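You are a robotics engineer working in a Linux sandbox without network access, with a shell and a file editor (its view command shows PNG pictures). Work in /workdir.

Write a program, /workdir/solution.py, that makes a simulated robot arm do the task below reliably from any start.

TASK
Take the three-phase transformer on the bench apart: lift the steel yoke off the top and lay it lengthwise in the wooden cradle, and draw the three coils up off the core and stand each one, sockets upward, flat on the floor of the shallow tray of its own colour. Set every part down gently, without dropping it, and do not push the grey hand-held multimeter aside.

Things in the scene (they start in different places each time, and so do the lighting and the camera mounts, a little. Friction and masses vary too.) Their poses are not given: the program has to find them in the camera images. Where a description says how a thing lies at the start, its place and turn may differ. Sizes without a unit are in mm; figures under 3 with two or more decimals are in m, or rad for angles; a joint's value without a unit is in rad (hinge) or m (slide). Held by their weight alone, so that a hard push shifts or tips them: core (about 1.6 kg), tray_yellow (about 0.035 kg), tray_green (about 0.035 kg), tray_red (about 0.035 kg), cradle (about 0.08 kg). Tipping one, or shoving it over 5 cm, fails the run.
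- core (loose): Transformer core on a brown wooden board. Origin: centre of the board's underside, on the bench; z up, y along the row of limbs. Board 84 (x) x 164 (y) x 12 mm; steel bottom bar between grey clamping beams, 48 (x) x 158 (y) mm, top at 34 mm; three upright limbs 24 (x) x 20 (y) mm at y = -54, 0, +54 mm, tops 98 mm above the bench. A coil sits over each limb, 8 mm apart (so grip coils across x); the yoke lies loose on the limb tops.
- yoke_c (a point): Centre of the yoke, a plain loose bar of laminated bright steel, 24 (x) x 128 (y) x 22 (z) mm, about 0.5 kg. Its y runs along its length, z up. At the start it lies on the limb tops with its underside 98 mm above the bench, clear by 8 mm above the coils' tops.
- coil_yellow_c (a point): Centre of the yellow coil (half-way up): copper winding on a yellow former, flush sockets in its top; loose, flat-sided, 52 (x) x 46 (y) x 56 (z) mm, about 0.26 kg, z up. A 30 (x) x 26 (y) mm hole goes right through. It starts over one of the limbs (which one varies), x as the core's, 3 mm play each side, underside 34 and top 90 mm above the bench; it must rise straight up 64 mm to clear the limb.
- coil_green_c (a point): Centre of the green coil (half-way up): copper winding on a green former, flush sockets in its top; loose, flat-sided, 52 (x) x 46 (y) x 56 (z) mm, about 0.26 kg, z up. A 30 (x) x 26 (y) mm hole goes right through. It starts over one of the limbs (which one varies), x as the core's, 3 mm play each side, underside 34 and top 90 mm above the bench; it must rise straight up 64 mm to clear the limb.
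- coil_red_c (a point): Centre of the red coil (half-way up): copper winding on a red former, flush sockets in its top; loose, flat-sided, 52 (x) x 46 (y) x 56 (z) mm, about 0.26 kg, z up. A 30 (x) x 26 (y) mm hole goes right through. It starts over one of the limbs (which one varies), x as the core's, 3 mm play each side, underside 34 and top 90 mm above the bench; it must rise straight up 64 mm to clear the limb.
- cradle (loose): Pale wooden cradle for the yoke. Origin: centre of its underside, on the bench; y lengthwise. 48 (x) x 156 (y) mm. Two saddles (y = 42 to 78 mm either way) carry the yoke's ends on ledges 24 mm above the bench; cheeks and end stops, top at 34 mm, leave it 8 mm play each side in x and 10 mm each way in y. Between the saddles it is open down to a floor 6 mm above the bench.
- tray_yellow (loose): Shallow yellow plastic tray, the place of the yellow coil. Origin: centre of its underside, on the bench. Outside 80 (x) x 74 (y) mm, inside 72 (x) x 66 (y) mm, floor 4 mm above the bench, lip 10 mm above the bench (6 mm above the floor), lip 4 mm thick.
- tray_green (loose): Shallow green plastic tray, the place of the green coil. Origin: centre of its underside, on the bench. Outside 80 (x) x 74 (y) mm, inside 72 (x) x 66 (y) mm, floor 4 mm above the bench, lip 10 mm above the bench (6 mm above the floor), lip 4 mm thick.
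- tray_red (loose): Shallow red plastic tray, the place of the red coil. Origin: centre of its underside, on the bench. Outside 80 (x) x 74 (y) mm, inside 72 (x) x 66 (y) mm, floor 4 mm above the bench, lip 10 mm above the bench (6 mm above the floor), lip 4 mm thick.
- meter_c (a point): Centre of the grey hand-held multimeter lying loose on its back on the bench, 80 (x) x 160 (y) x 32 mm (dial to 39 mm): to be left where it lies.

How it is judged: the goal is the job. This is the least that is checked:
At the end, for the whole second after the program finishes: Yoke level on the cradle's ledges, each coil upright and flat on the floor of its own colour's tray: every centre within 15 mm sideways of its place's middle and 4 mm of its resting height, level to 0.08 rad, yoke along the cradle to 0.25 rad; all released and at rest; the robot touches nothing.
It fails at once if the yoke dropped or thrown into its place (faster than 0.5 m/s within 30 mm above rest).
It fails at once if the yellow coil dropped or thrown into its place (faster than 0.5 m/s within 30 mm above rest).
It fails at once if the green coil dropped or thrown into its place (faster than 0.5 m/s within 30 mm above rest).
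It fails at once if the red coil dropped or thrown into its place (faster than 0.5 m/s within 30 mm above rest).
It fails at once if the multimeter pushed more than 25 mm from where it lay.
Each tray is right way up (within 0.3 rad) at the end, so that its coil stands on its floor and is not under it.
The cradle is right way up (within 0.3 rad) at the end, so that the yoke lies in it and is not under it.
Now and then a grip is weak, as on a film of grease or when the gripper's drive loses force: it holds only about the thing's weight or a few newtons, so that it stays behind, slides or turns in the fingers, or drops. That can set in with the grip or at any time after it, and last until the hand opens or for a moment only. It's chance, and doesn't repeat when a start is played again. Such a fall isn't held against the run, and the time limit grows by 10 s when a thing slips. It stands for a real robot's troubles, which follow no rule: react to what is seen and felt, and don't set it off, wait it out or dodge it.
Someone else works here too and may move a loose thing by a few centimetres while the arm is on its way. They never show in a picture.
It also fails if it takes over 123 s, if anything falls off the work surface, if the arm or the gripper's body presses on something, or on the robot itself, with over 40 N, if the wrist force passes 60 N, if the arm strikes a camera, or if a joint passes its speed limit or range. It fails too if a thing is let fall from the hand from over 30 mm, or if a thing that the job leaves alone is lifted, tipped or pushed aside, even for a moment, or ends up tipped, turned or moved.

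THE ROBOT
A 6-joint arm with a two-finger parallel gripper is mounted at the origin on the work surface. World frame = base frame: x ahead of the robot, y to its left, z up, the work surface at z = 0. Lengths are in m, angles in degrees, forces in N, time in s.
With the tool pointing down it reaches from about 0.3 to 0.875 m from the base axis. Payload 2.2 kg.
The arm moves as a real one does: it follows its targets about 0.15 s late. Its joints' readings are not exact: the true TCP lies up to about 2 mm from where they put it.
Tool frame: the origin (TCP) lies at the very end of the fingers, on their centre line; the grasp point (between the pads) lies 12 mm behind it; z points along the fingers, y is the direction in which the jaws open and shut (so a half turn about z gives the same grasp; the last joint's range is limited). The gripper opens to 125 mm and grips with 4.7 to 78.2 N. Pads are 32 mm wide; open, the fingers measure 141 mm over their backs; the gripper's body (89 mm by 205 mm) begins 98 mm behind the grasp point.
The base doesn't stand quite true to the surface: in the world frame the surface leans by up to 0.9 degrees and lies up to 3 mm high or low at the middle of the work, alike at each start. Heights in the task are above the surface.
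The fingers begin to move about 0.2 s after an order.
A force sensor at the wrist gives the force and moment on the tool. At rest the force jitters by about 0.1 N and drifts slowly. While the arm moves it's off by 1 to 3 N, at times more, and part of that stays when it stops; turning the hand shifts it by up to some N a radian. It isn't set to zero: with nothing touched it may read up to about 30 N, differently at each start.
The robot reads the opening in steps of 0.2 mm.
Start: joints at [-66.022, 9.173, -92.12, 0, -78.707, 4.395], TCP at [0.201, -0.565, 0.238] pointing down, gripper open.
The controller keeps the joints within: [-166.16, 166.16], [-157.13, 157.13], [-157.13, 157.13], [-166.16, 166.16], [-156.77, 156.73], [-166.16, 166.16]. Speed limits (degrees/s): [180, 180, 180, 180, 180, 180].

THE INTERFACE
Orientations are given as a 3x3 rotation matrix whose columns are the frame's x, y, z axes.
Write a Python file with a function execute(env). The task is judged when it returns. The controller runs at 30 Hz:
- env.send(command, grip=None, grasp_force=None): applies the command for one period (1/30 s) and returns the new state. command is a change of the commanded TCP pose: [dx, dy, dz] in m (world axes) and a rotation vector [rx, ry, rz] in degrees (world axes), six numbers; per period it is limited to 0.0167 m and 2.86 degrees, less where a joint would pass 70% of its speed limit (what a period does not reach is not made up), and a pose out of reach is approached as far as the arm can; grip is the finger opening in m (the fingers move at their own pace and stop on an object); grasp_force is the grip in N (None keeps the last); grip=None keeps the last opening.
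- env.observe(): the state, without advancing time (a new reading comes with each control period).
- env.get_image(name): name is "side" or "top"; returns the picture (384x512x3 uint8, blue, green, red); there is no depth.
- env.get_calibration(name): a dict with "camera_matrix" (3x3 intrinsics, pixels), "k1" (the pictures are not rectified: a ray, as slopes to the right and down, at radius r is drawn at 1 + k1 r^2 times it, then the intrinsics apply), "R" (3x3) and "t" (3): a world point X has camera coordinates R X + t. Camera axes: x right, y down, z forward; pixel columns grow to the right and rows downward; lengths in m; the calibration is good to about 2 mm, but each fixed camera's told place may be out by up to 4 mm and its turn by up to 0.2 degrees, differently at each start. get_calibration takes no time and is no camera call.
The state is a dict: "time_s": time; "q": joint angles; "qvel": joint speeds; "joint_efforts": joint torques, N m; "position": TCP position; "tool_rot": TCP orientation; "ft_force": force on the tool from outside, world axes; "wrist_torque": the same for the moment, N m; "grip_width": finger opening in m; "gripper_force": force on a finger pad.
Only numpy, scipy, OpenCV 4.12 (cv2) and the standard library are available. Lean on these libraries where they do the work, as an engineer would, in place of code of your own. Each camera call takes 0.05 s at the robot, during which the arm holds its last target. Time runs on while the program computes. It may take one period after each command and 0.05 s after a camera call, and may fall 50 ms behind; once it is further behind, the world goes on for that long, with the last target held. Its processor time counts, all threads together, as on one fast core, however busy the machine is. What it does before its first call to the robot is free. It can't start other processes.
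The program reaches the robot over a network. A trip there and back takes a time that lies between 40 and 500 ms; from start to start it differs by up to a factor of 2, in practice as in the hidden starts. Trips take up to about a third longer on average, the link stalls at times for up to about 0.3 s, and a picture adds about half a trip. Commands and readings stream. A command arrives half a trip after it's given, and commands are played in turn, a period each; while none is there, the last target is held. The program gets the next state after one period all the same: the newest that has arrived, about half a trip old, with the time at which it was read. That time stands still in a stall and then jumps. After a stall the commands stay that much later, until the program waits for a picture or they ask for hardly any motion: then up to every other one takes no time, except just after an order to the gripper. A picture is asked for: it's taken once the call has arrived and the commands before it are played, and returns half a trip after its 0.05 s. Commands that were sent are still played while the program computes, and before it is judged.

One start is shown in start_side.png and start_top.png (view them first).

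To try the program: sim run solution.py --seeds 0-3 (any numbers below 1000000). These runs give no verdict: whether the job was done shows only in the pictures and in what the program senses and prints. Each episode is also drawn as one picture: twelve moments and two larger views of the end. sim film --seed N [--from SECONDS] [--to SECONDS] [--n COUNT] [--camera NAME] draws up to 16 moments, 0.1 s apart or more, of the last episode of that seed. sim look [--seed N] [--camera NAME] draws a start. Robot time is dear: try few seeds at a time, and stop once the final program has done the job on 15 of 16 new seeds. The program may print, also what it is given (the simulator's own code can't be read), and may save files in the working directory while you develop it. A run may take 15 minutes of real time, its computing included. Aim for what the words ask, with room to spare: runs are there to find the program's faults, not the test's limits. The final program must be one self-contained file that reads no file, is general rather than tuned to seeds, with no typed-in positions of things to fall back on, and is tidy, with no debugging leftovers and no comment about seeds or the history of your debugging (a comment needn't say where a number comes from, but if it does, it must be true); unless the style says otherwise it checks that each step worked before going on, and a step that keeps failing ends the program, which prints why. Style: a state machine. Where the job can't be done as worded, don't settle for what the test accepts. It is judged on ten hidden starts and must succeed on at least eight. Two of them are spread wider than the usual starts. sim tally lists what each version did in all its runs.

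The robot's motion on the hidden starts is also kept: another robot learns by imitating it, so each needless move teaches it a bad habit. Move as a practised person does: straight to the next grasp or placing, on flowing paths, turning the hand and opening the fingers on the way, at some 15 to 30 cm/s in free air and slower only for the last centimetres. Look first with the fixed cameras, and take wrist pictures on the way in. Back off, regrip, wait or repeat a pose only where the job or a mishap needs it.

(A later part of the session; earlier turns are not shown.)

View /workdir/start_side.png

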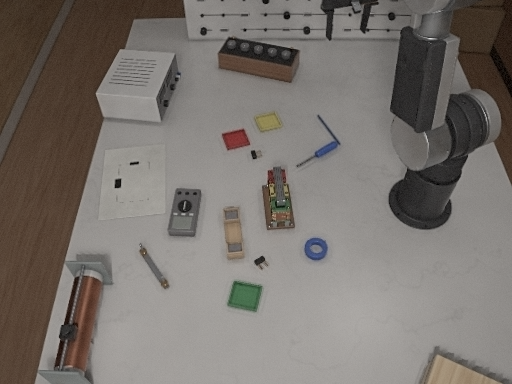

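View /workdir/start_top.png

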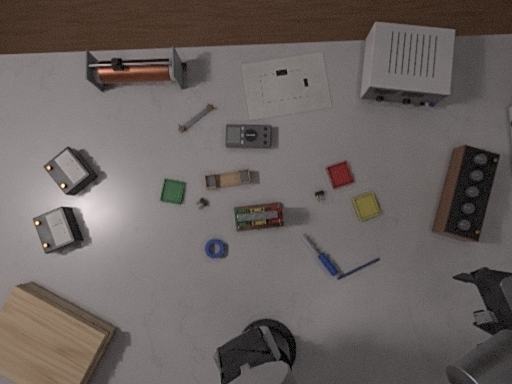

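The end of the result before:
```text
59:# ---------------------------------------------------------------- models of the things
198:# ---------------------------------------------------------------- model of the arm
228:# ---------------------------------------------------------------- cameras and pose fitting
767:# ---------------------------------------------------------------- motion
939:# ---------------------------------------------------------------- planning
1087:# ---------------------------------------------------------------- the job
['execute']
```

```bash
cd /workdir && sim run solution.py --seeds 300-303 2>&1 | tail -40
```

```text
seed 300: ran (30.87 s, 0.46 s of it while the program computed)
  peaks (forces smoothed over 0.04 s; joint_speed as a share of its limit): {'wrist_N': 9.95, 'joint_speed': 0.36}; upsets: ['cradle was moved 15 mm at 6.1 s']
  printed:
    Done: the yoke is in the cradle and the coils are in their trays.
seed 301: ran (30.79 s, 0.48 s of it while the program computed)
  peaks (forces smoothed over 0.04 s; joint_speed as a share of its limit): {'wrist_N': 13.95, 'joint_speed': 0.25}; upsets: ['cradle was moved 23 mm at 1.8 s']
  printed:
    Done: the yoke is in the cradle and the coils are in their trays.
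seed 302: ran (34.59 s, 0.57 s of it while the program computed)
  peaks (forces smoothed over 0.04 s; joint_speed as a share of its limit): {'wrist_N': 13.75, 'joint_speed': 0.25}; upsets: ['cradle was moved 35 mm at 1.8 s']
  printed:
    Done: the yoke is in the cradle and the coils are in their trays.
seed 303: ran (32.03 s, 0.51 s of it while the program computed)
  peaks (forces smoothed over 0.04 s; joint_speed as a share of its limit): {'wrist_N': 15.57, 'joint_speed': 0.49}
  printed:
    Done: the yoke is in the cradle and the coils are in their trays.
seed 300 drawn, picture: /workdir/pics/film_52_300.png
seed 301 drawn, picture: /workdir/pics/film_52_301.png
seed 302 drawn, picture: /workdir/pics/film_52_302.png
seed 303 drawn, picture: /workdir/pics/film_52_303.png
4 run
```

View /workdir/pics/film_52_300.png

View /workdir/pics/film_52_302.png

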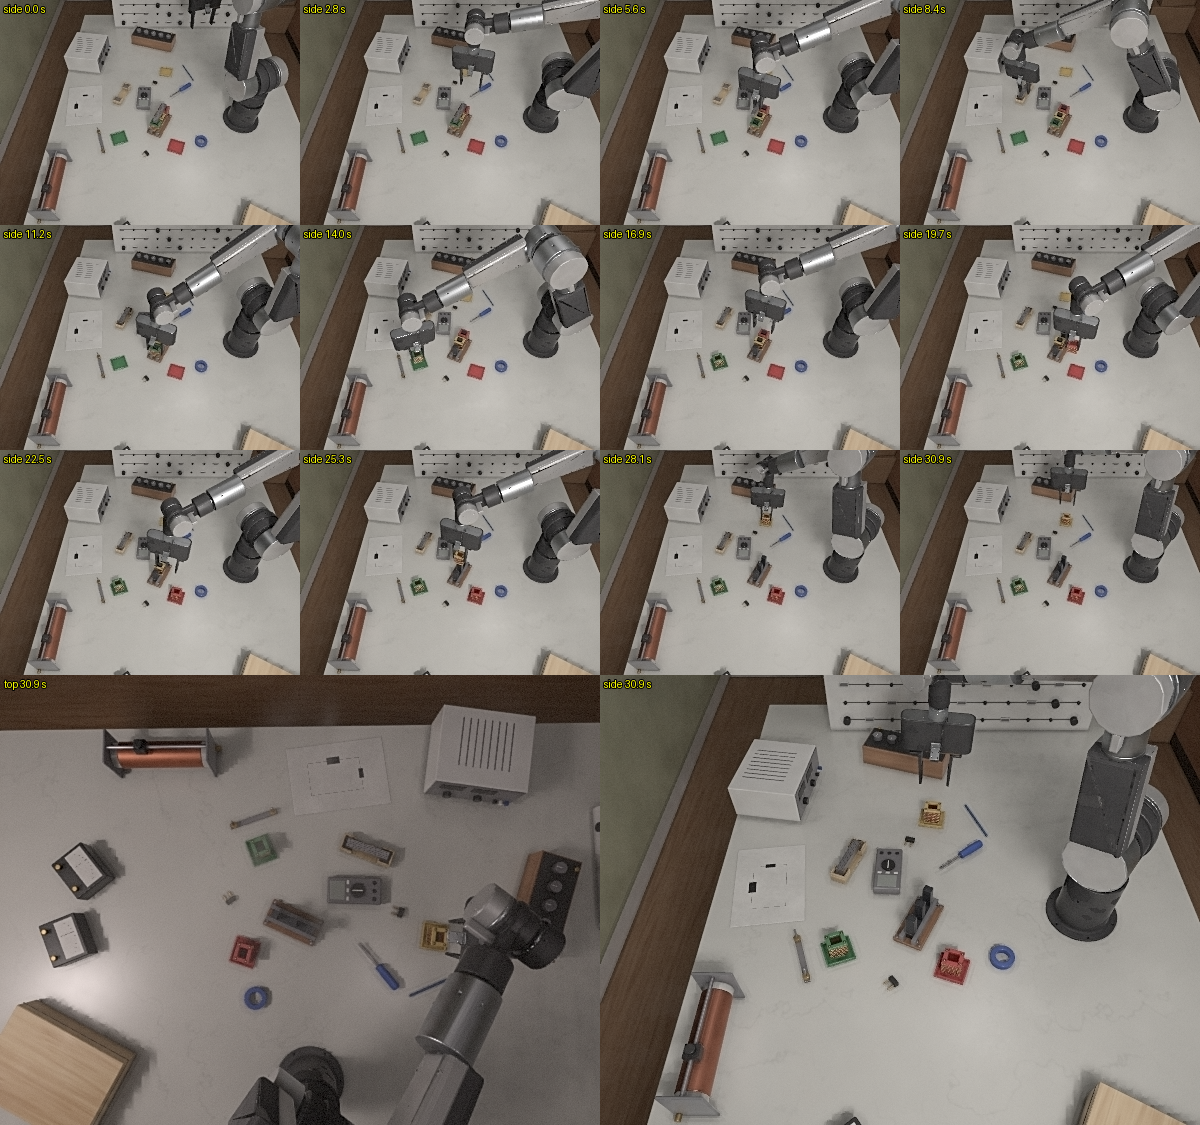

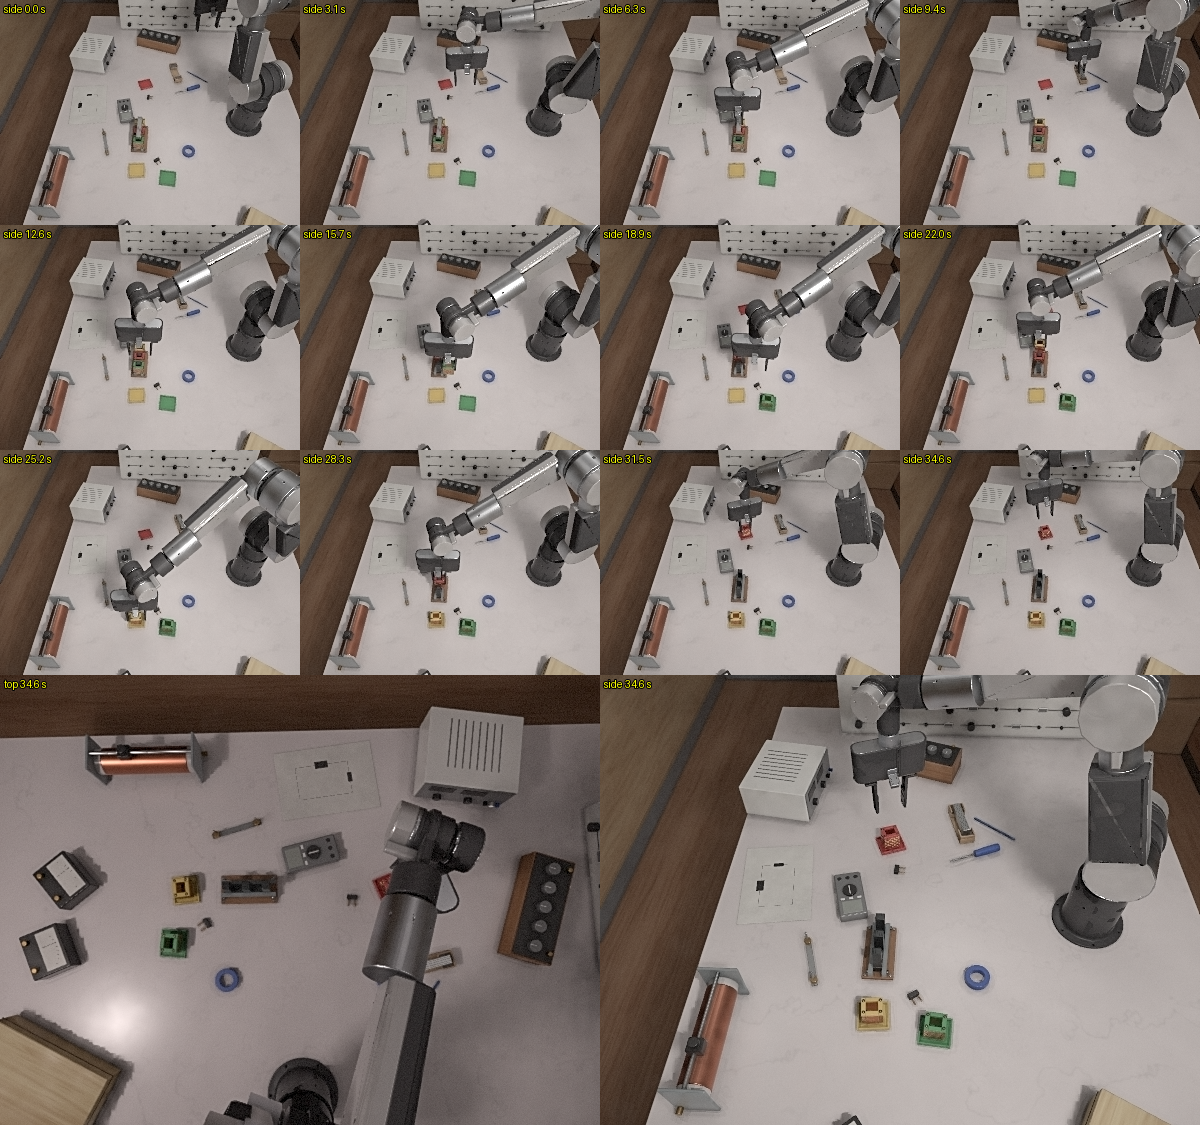

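```bash
cd /workdir && sim run solution.py --seeds 304-309 2>&1 | tail -50
```

```text
seed 304: ran (33.11 s, 0.63 s of it while the program computed)
  peaks (forces smoothed over 0.04 s; joint_speed as a share of its limit): {'wrist_N': 14.48, 'joint_speed': 0.29}
  printed:
    Done: the yoke is in the cradle and the coils are in their trays.
seed 305: ran (33.62 s, 0.64 s of it while the program computed)
  peaks (forces smoothed over 0.04 s; joint_speed as a share of its limit): {'wrist_N': 17.67, 'joint_speed': 0.19}; upsets: ['cradle was moved 32 mm at 3.6 s']
  printed:
    Done: the yoke is in the cradle and the coils are in their trays.
seed 306: ran (33.15 s, 0.65 s of it while the program computed)
  peaks (forces smoothed over 0.04 s; joint_speed as a share of its limit): {'wrist_N': 14.95, 'joint_speed': 0.24}; upsets: ['cradle was moved 31 mm at 3.3 s']
  printed:
    Done: the yoke is in the cradle and the coils are in their trays.
seed 307: ran (34.17 s, 0.54 s of it while the program computed)
  peaks (forces smoothed over 0.04 s; joint_speed as a share of its limit): {'wrist_N': 21.0, 'joint_speed': 0.51}
  printed:
    Done: the yoke is in the cradle and the coils are in their trays.
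seed 308: ran (32.76 s, 0.58 s of it while the program computed)
  peaks (forces smoothed over 0.04 s; joint_speed as a share of its limit): {'wrist_N': 15.68, 'joint_speed': 0.23}; upsets: ['cradle was moved 21 mm at 1.7 s']
  printed:
    Done: the yoke is in the cradle and the coils are in their trays.
seed 309: ran (32.24 s, 0.57 s of it while the program computed)
  peaks (forces smoothed over 0.04 s; joint_speed as a share of its limit): {'wrist_N': 16.53, 'joint_speed': 0.34}
  printed:
    Done: the yoke is in the cradle and the coils are in their trays.
seed 304 drawn, picture: /workdir/pics/film_58_304.png
seed 305 drawn, picture: /workdir/pics/film_58_305.png
seed 306 drawn, picture: /workdir/pics/film_58_306.png
seed 307 drawn, picture: /workdir/pics/film_58_307.png
seed 308 drawn, picture: /workdir/pics/film_58_308.png
seed 309 drawn, picture: /workdir/pics/film_58_309.png
6 run
```

```bash
cd /workdir && sim run solution.py --seeds 310-315 2>&1 | tail -50
```

```text
seed 310: ran (31.39 s, 0.57 s of it while the program computed)
  peaks (forces smoothed over 0.04 s; joint_speed as a share of its limit): {'wrist_N': 14.68, 'joint_speed': 0.26}
  printed:
    Done: the yoke is in the cradle and the coils are in their trays.
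seed 311: ran (33.4 s, 0.5 s of it while the program computed)
  peaks (forces smoothed over 0.04 s; joint_speed as a share of its limit): {'wrist_N': 12.91, 'joint_speed': 0.23}
  printed:
    Done: the yoke is in the cradle and the coils are in their trays.
seed 312: ran (34.93 s, 0.61 s of it while the program computed)
  peaks (forces smoothed over 0.04 s; joint_speed as a share of its limit): {'wrist_N': 15.13, 'joint_speed': 0.32}; upsets: ['cradle was moved 31 mm at 6.7 s']
  printed:
    Done: the yoke is in the cradle and the coils are in their trays.
seed 313: ran (31.93 s, 0.6 s of it while the program computed)
  peaks (forces smoothed over 0.04 s; joint_speed as a share of its limit): {'wrist_N': 13.75, 'joint_speed': 0.49}; upsets: ['cradle was moved 16 mm at 5.6 s']
  printed:
    Done: the yoke is in the cradle and the coils are in their trays.
seed 314: ran (32.03 s, 0.53 s of it while the program computed)
  peaks (forces smoothed over 0.04 s; joint_speed as a share of its limit): {'wrist_N': 17.5, 'joint_speed': 0.22}; upsets: ['cradle was moved 18 mm at 6.2 s']
  printed:
    Done: the yoke is in the cradle and the coils are in their trays.
seed 315: ran (32.8 s, 0.53 s of it while the program computed)
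  peaks (forces smoothed over 0.04 s; joint_speed as a share of its limit): {'wrist_N': 10.32, 'joint_speed': 0.21}
  printed:
    Done: the yoke is in the cradle and the coils are in their trays.
seed 310 drawn, picture: /workdir/pics/film_64_310.png
seed 311 drawn, picture: /workdir/pics/film_64_311.png
seed 312 drawn, picture: /workdir/pics/film_64_312.png
seed 313 drawn, picture: /workdir/pics/film_64_313.png
seed 314 drawn, picture: /workdir/pics/film_64_314.png
seed 315 drawn, picture: /workdir/pics/film_64_315.png
6 run
```

```bash
cd /workdir && python3 - <<'E'
import cv2,glob,numpy as np
for k in range(4):
    rows=[]
    for s in range(300+4*k,304+4*k):
        im=cv2.imread(glob.glob(f'pics/film_*_{s}.png')[0])[675:]
        c=cv2.resize(im[90:410,740:1090],None,fx=2,fy=2,interpolation=cv2.INTER_CUBIC)
        cv2.putText(c,str(s),(5,25),0,0.8,(0,255,255),2); rows.append(c)
    cv2.imwrite(f'/tmp/end{k}.png',np.vstack([np.hstack(rows[:2]),np.hstack(rows[2:])]))
E
sim tally | tail -30
```

View /tmp/end0.png

View /tmp/end1.png

View /tmp/end2.png

View /tmp/end3.png

```text
versions 1-2: 9 runs
version 3, dev.py: 4 runs, on seeds 0-3; peak wrist force 25 N, highest fall 0 mm, largest shift of a thing to be left alone 4 mm
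version 4, dev.py: 8 runs, on seeds 4-11; peak wrist force 21 N, highest fall 0 mm, largest shift of a thing to be left alone 9 mm
version 5, dev.py: 2 runs, on seeds 7,12; peak wrist force 16 N, highest fall 0 mm, largest shift of a thing to be left alone 0 mm
version 6, inj.py: 2 runs, on seeds 20-21; peak wrist force 7 N, highest fall 109 mm, largest shift of a thing to be left alone 10 mm
version 7, inj.py: 4 runs, on seeds 20-23; peak wrist force 8 N, highest fall 112 mm, largest shift of a thing to be left alone 28 mm
version 8, inj.py: 3 runs, on seeds 24-26; peak wrist force 22 N, highest fall 52 mm, largest shift of a thing to be left alone 1 mm
version 9, inj.py: 3 runs, on seeds 24-26; peak wrist force 19 N, highest fall 64 mm, largest shift of a thing to be left alone 6 mm
version 10, inj.py: 3 runs, on seeds 24,27-28; peak wrist force 41 N, highest fall 107 mm, largest shift of a thing to be left alone 36 mm
version 11, inj.py: 3 runs, on seeds 24,28-29; peak wrist force 15 N, highest fall 87 mm, largest shift of a thing to be left alone 19 mm
version 12, dev.py: 4 runs, on seeds 30-33; peak wrist force 20 N, highest fall 0 mm, largest shift of a thing to be left alone 1 mm
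version 13, inj.py: 3 runs, on seeds 29,34-35; peak wrist force 17 N, highest fall 100 mm, largest shift of a thing to be left alone 51 mm
version 14, solution.py as it stands: 16 runs, on seeds 300-315; peak wrist force 21 N, highest fall 0 mm, largest shift of a thing to be left alone 2 mm
```

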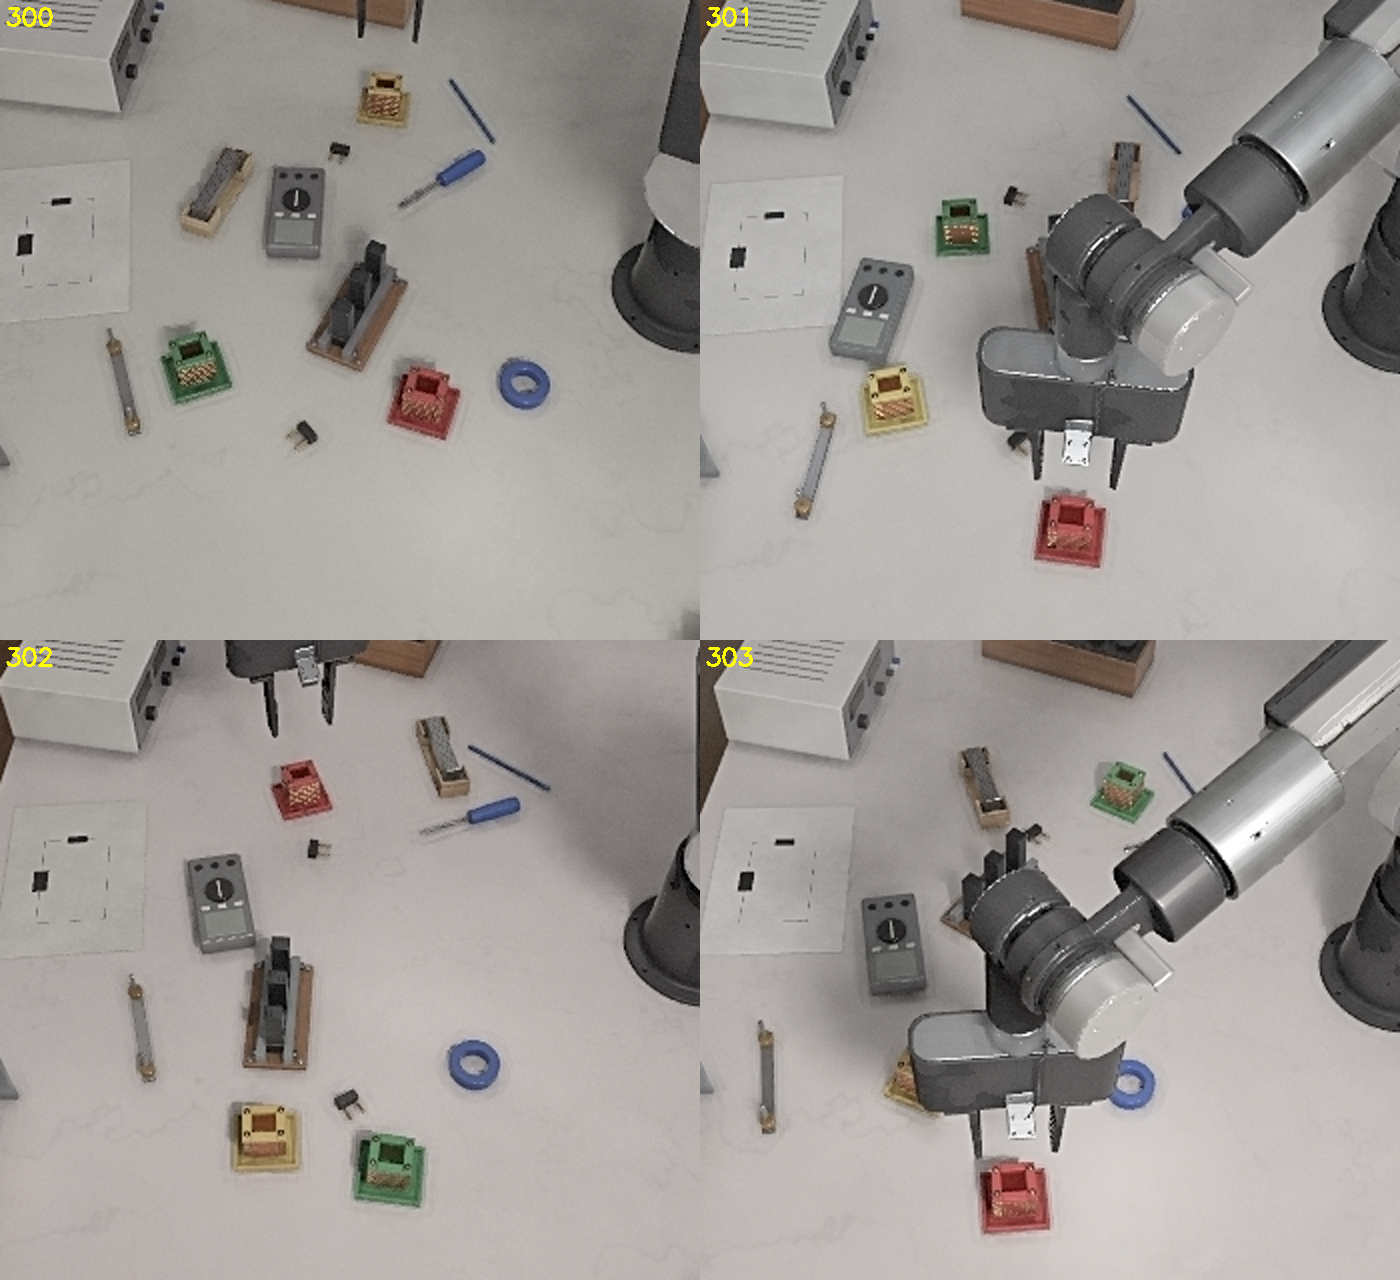

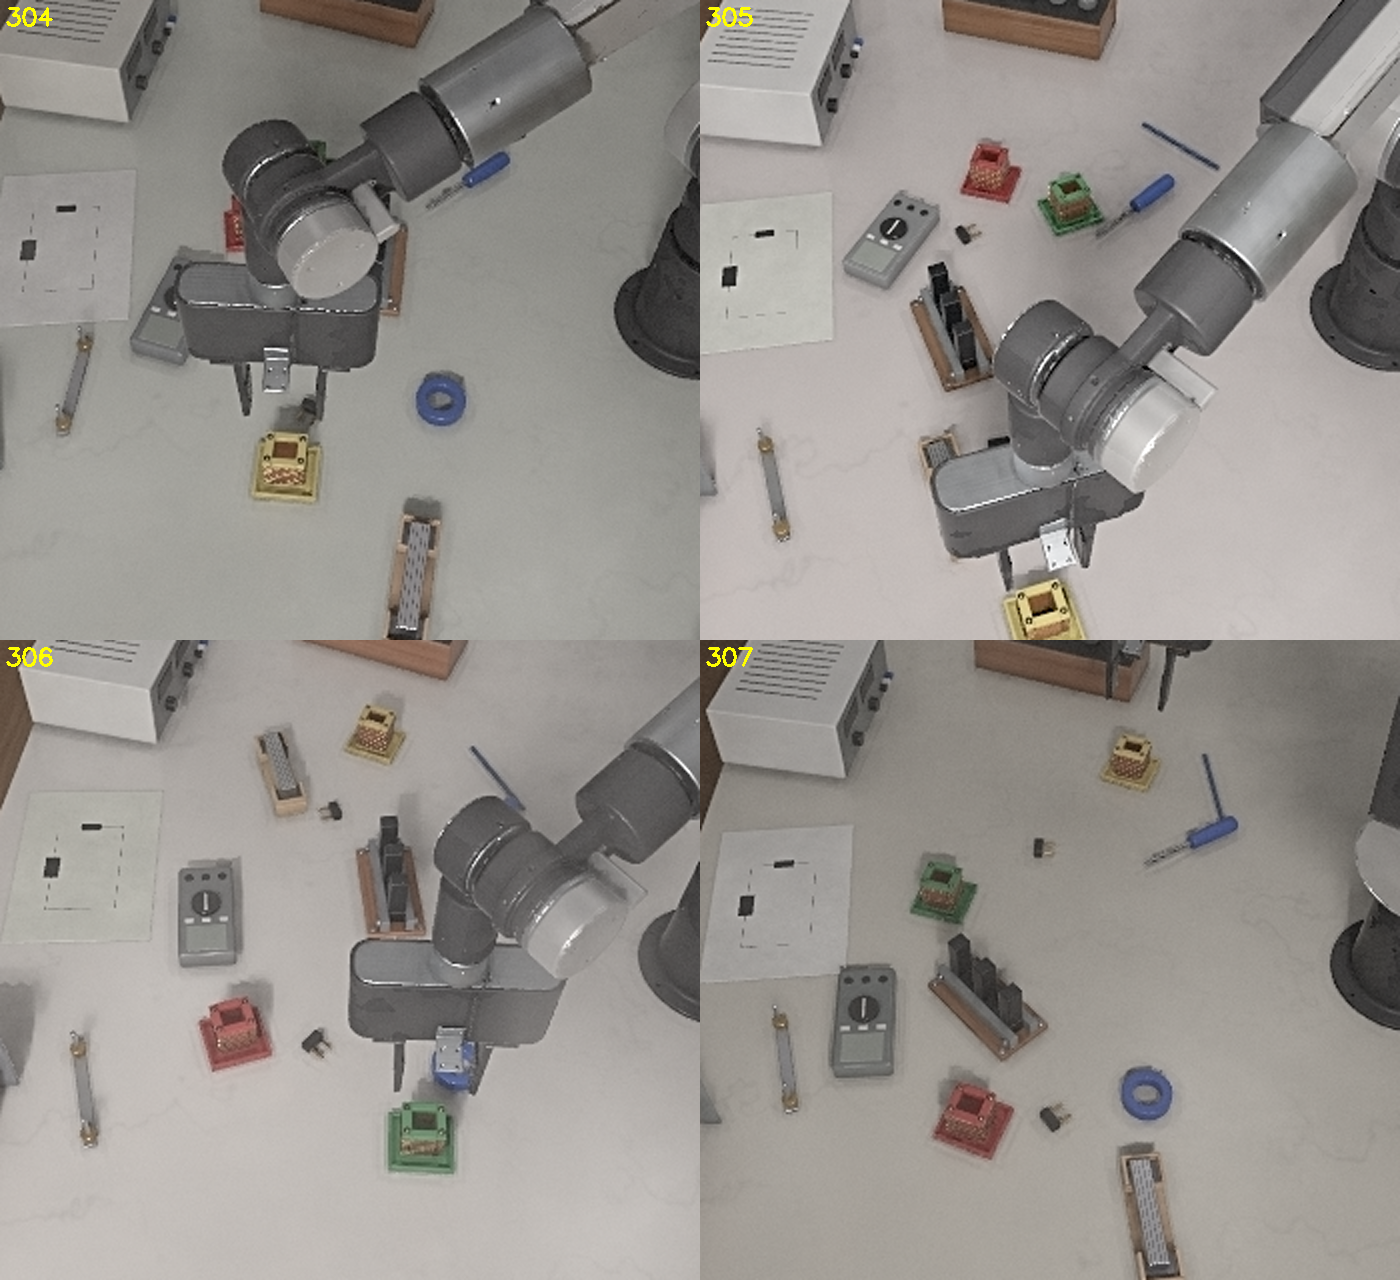

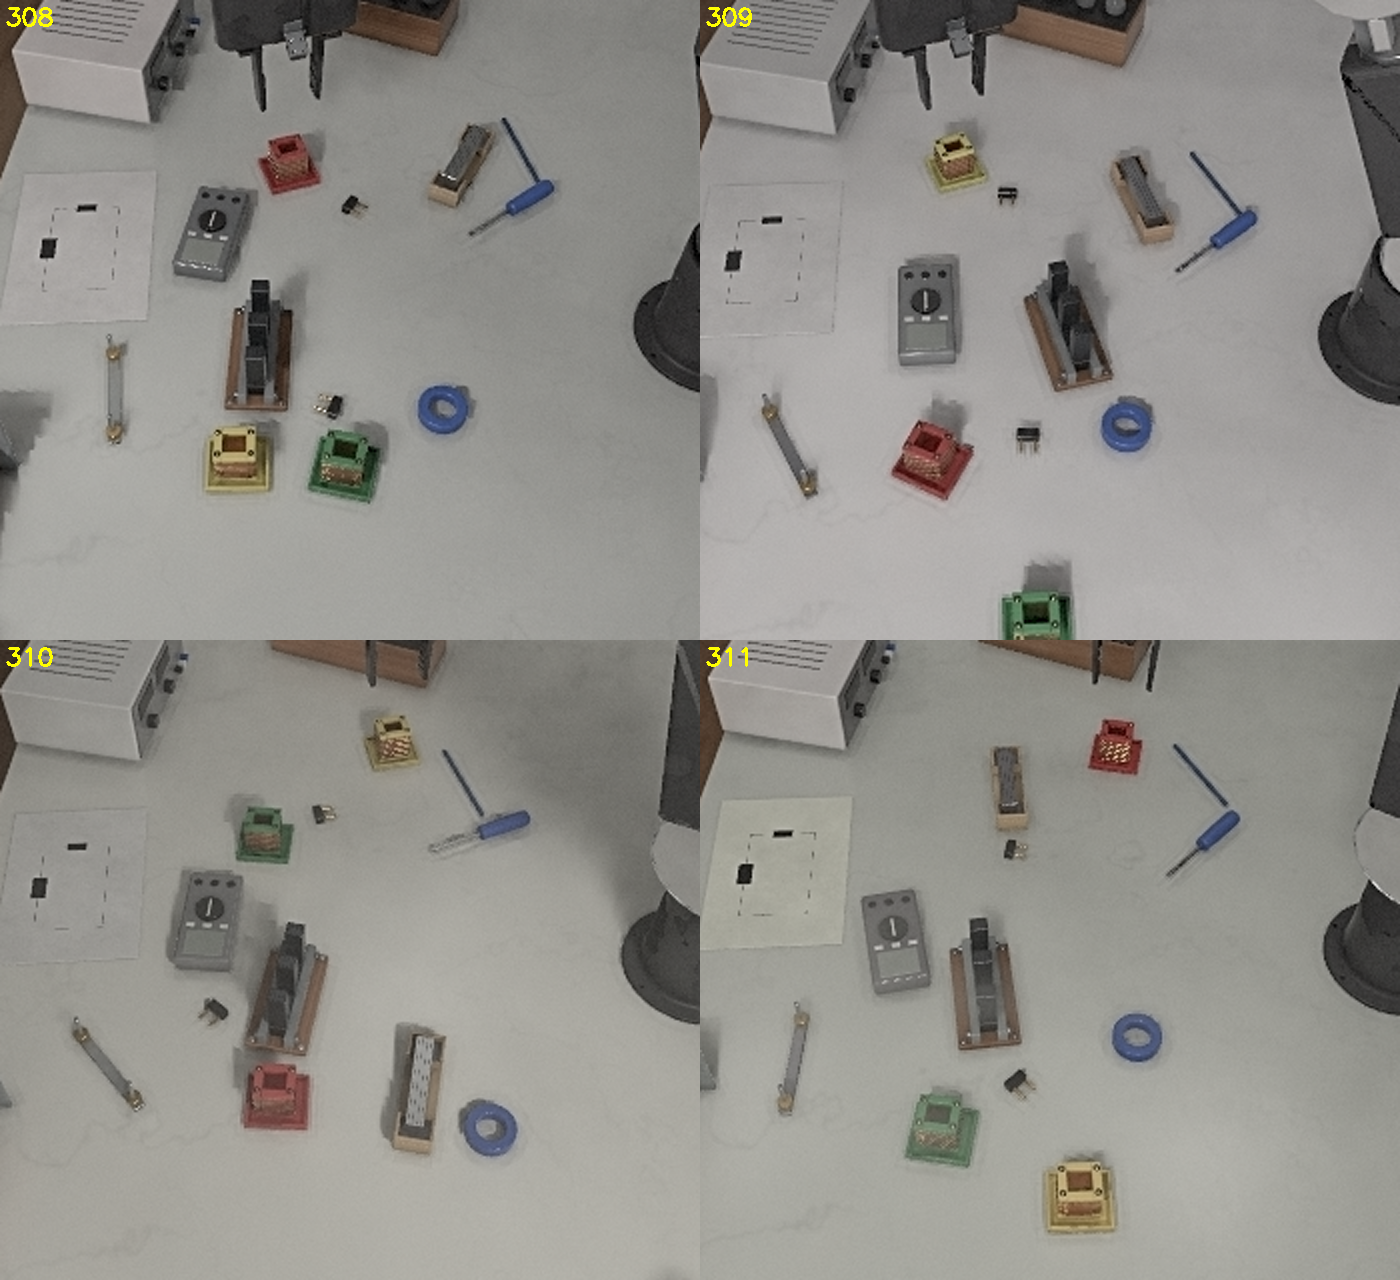

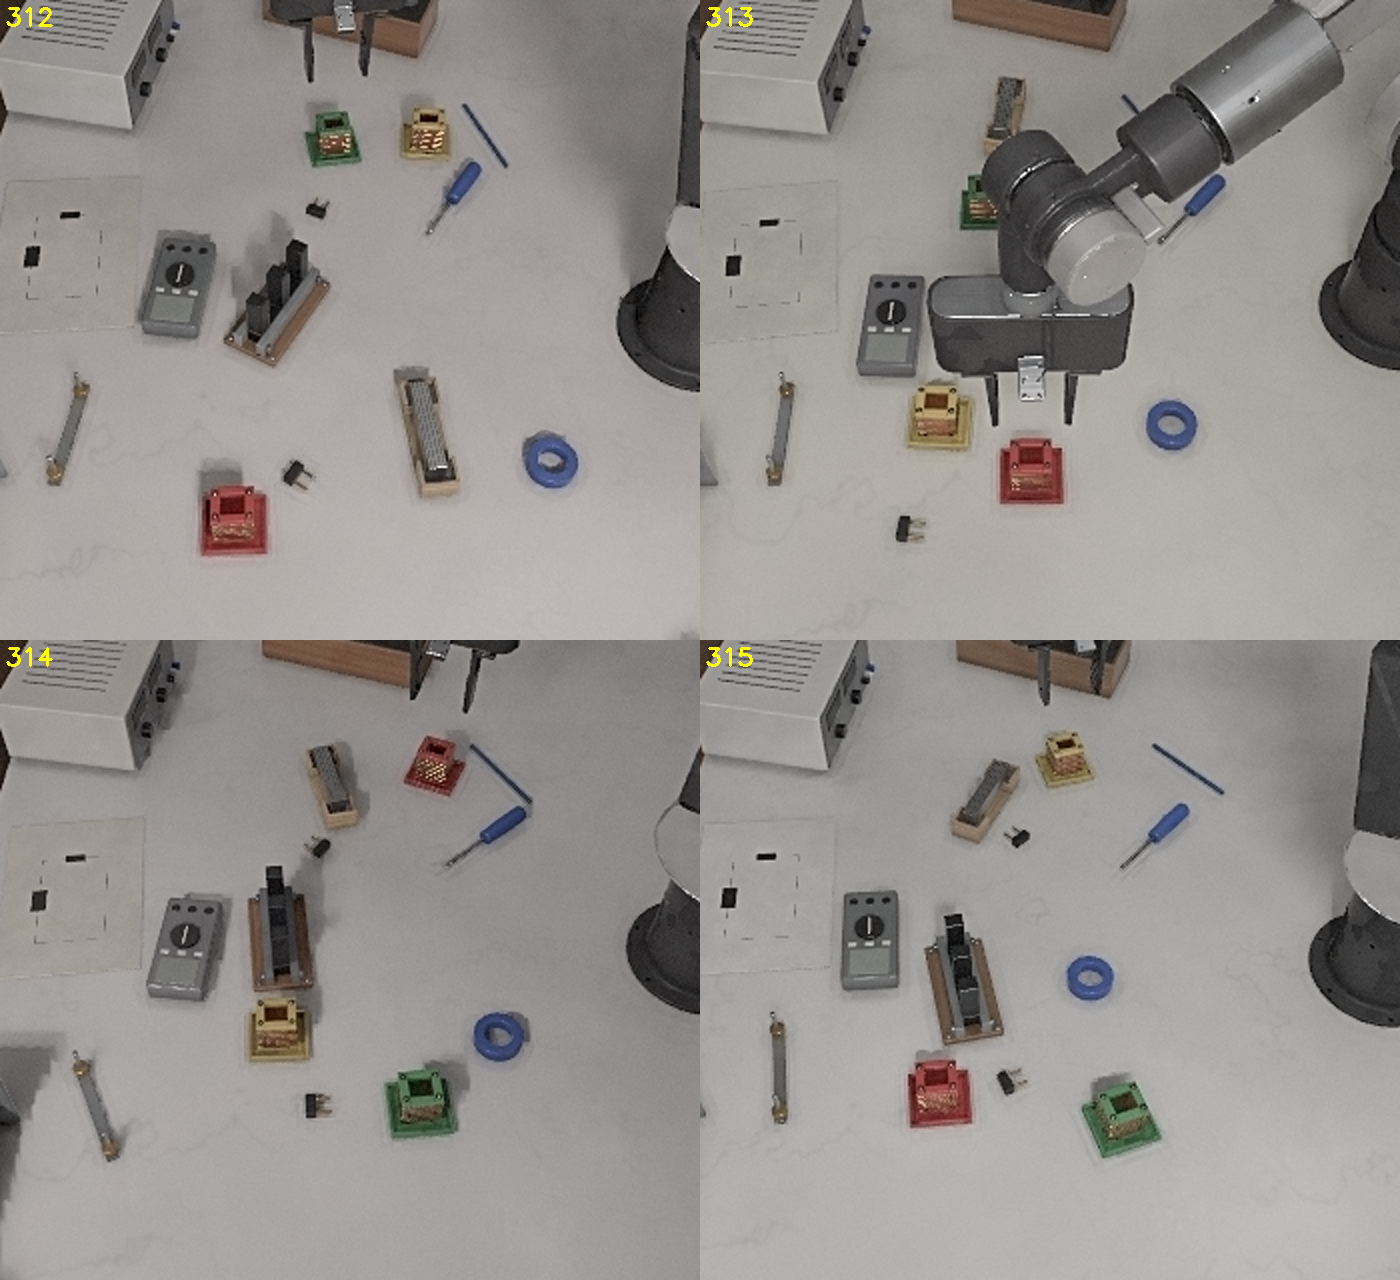

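```bash
cd /workdir && python3 - <<'E'
import cv2,glob,numpy as np
rows=[]
for s in (301,303,304,305,309,313):
    im=cv2.imread(glob.glob(f'pics/film_*_{s}.png')[0])[675:]
    c=cv2.resize(im[110:360,110:500],None,fx=1.8,fy=1.8,interpolation=cv2.INTER_CUBIC)
    cv2.putText(c,str(s),(5,25),0,0.8,(0,255,255),2); rows.append(c)
cv2.imwrite('/tmp/end4.png',np.vstack([np.hstack(rows[i:i+2]) for i in (0,2,4)]))
E
grep -n -A1 '^seed.*ran' /tmp/o.txt | cut -c1-600
```

View /tmp/end4.png

```text
1:seed 29: ran (87.54 s, 8.0 s of it while the program computed)
2-  peaks : {'wrist_N': 10.7, 'joint_speed': 0.43}
--
183:seed 34: ran (67.28 s, 5.74 s of it while the program computed)
184-  peaks : {'wrist_N': 16.81, 'joint_speed': 0.38}
--
333:seed 35: ran (74.9 s, 7.71 s of it while the program computed)
334-  peaks : {'wrist_N': 8.46, 'joint_speed': 0.36}; upsets: ['cradle was moved 22 mm at 1.4 s']
```

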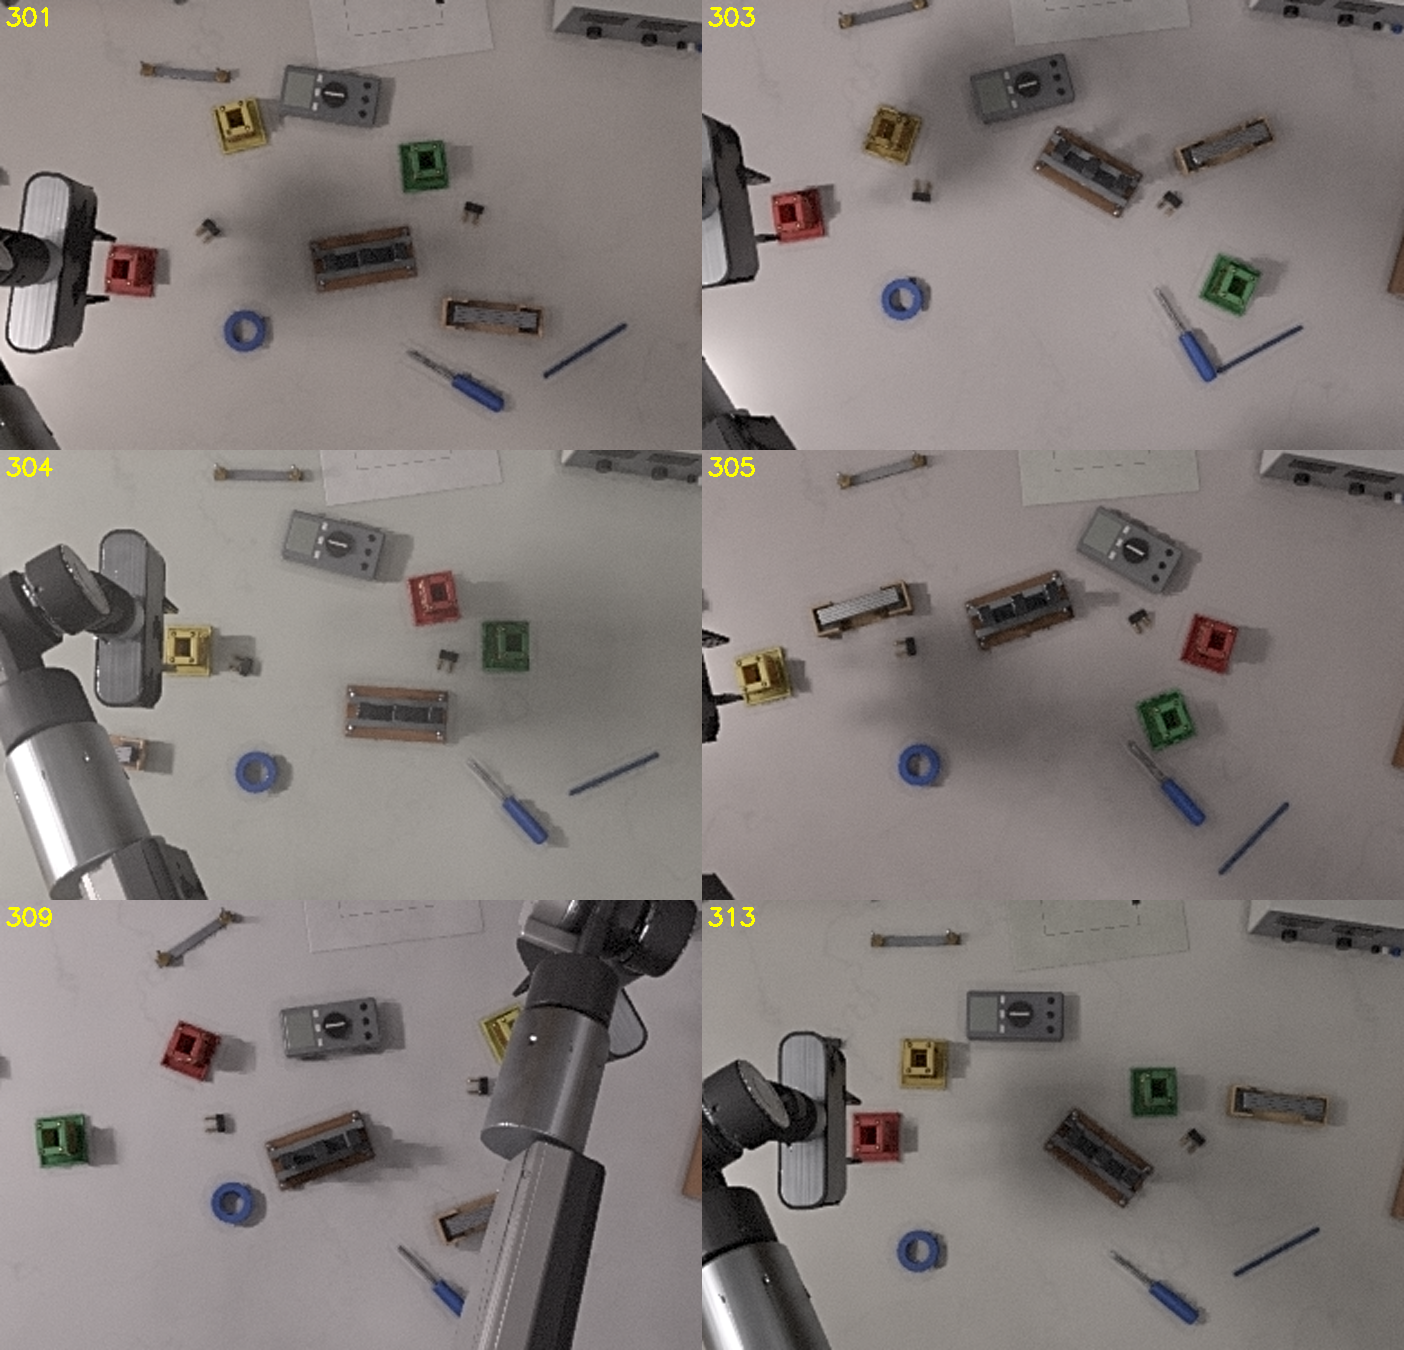

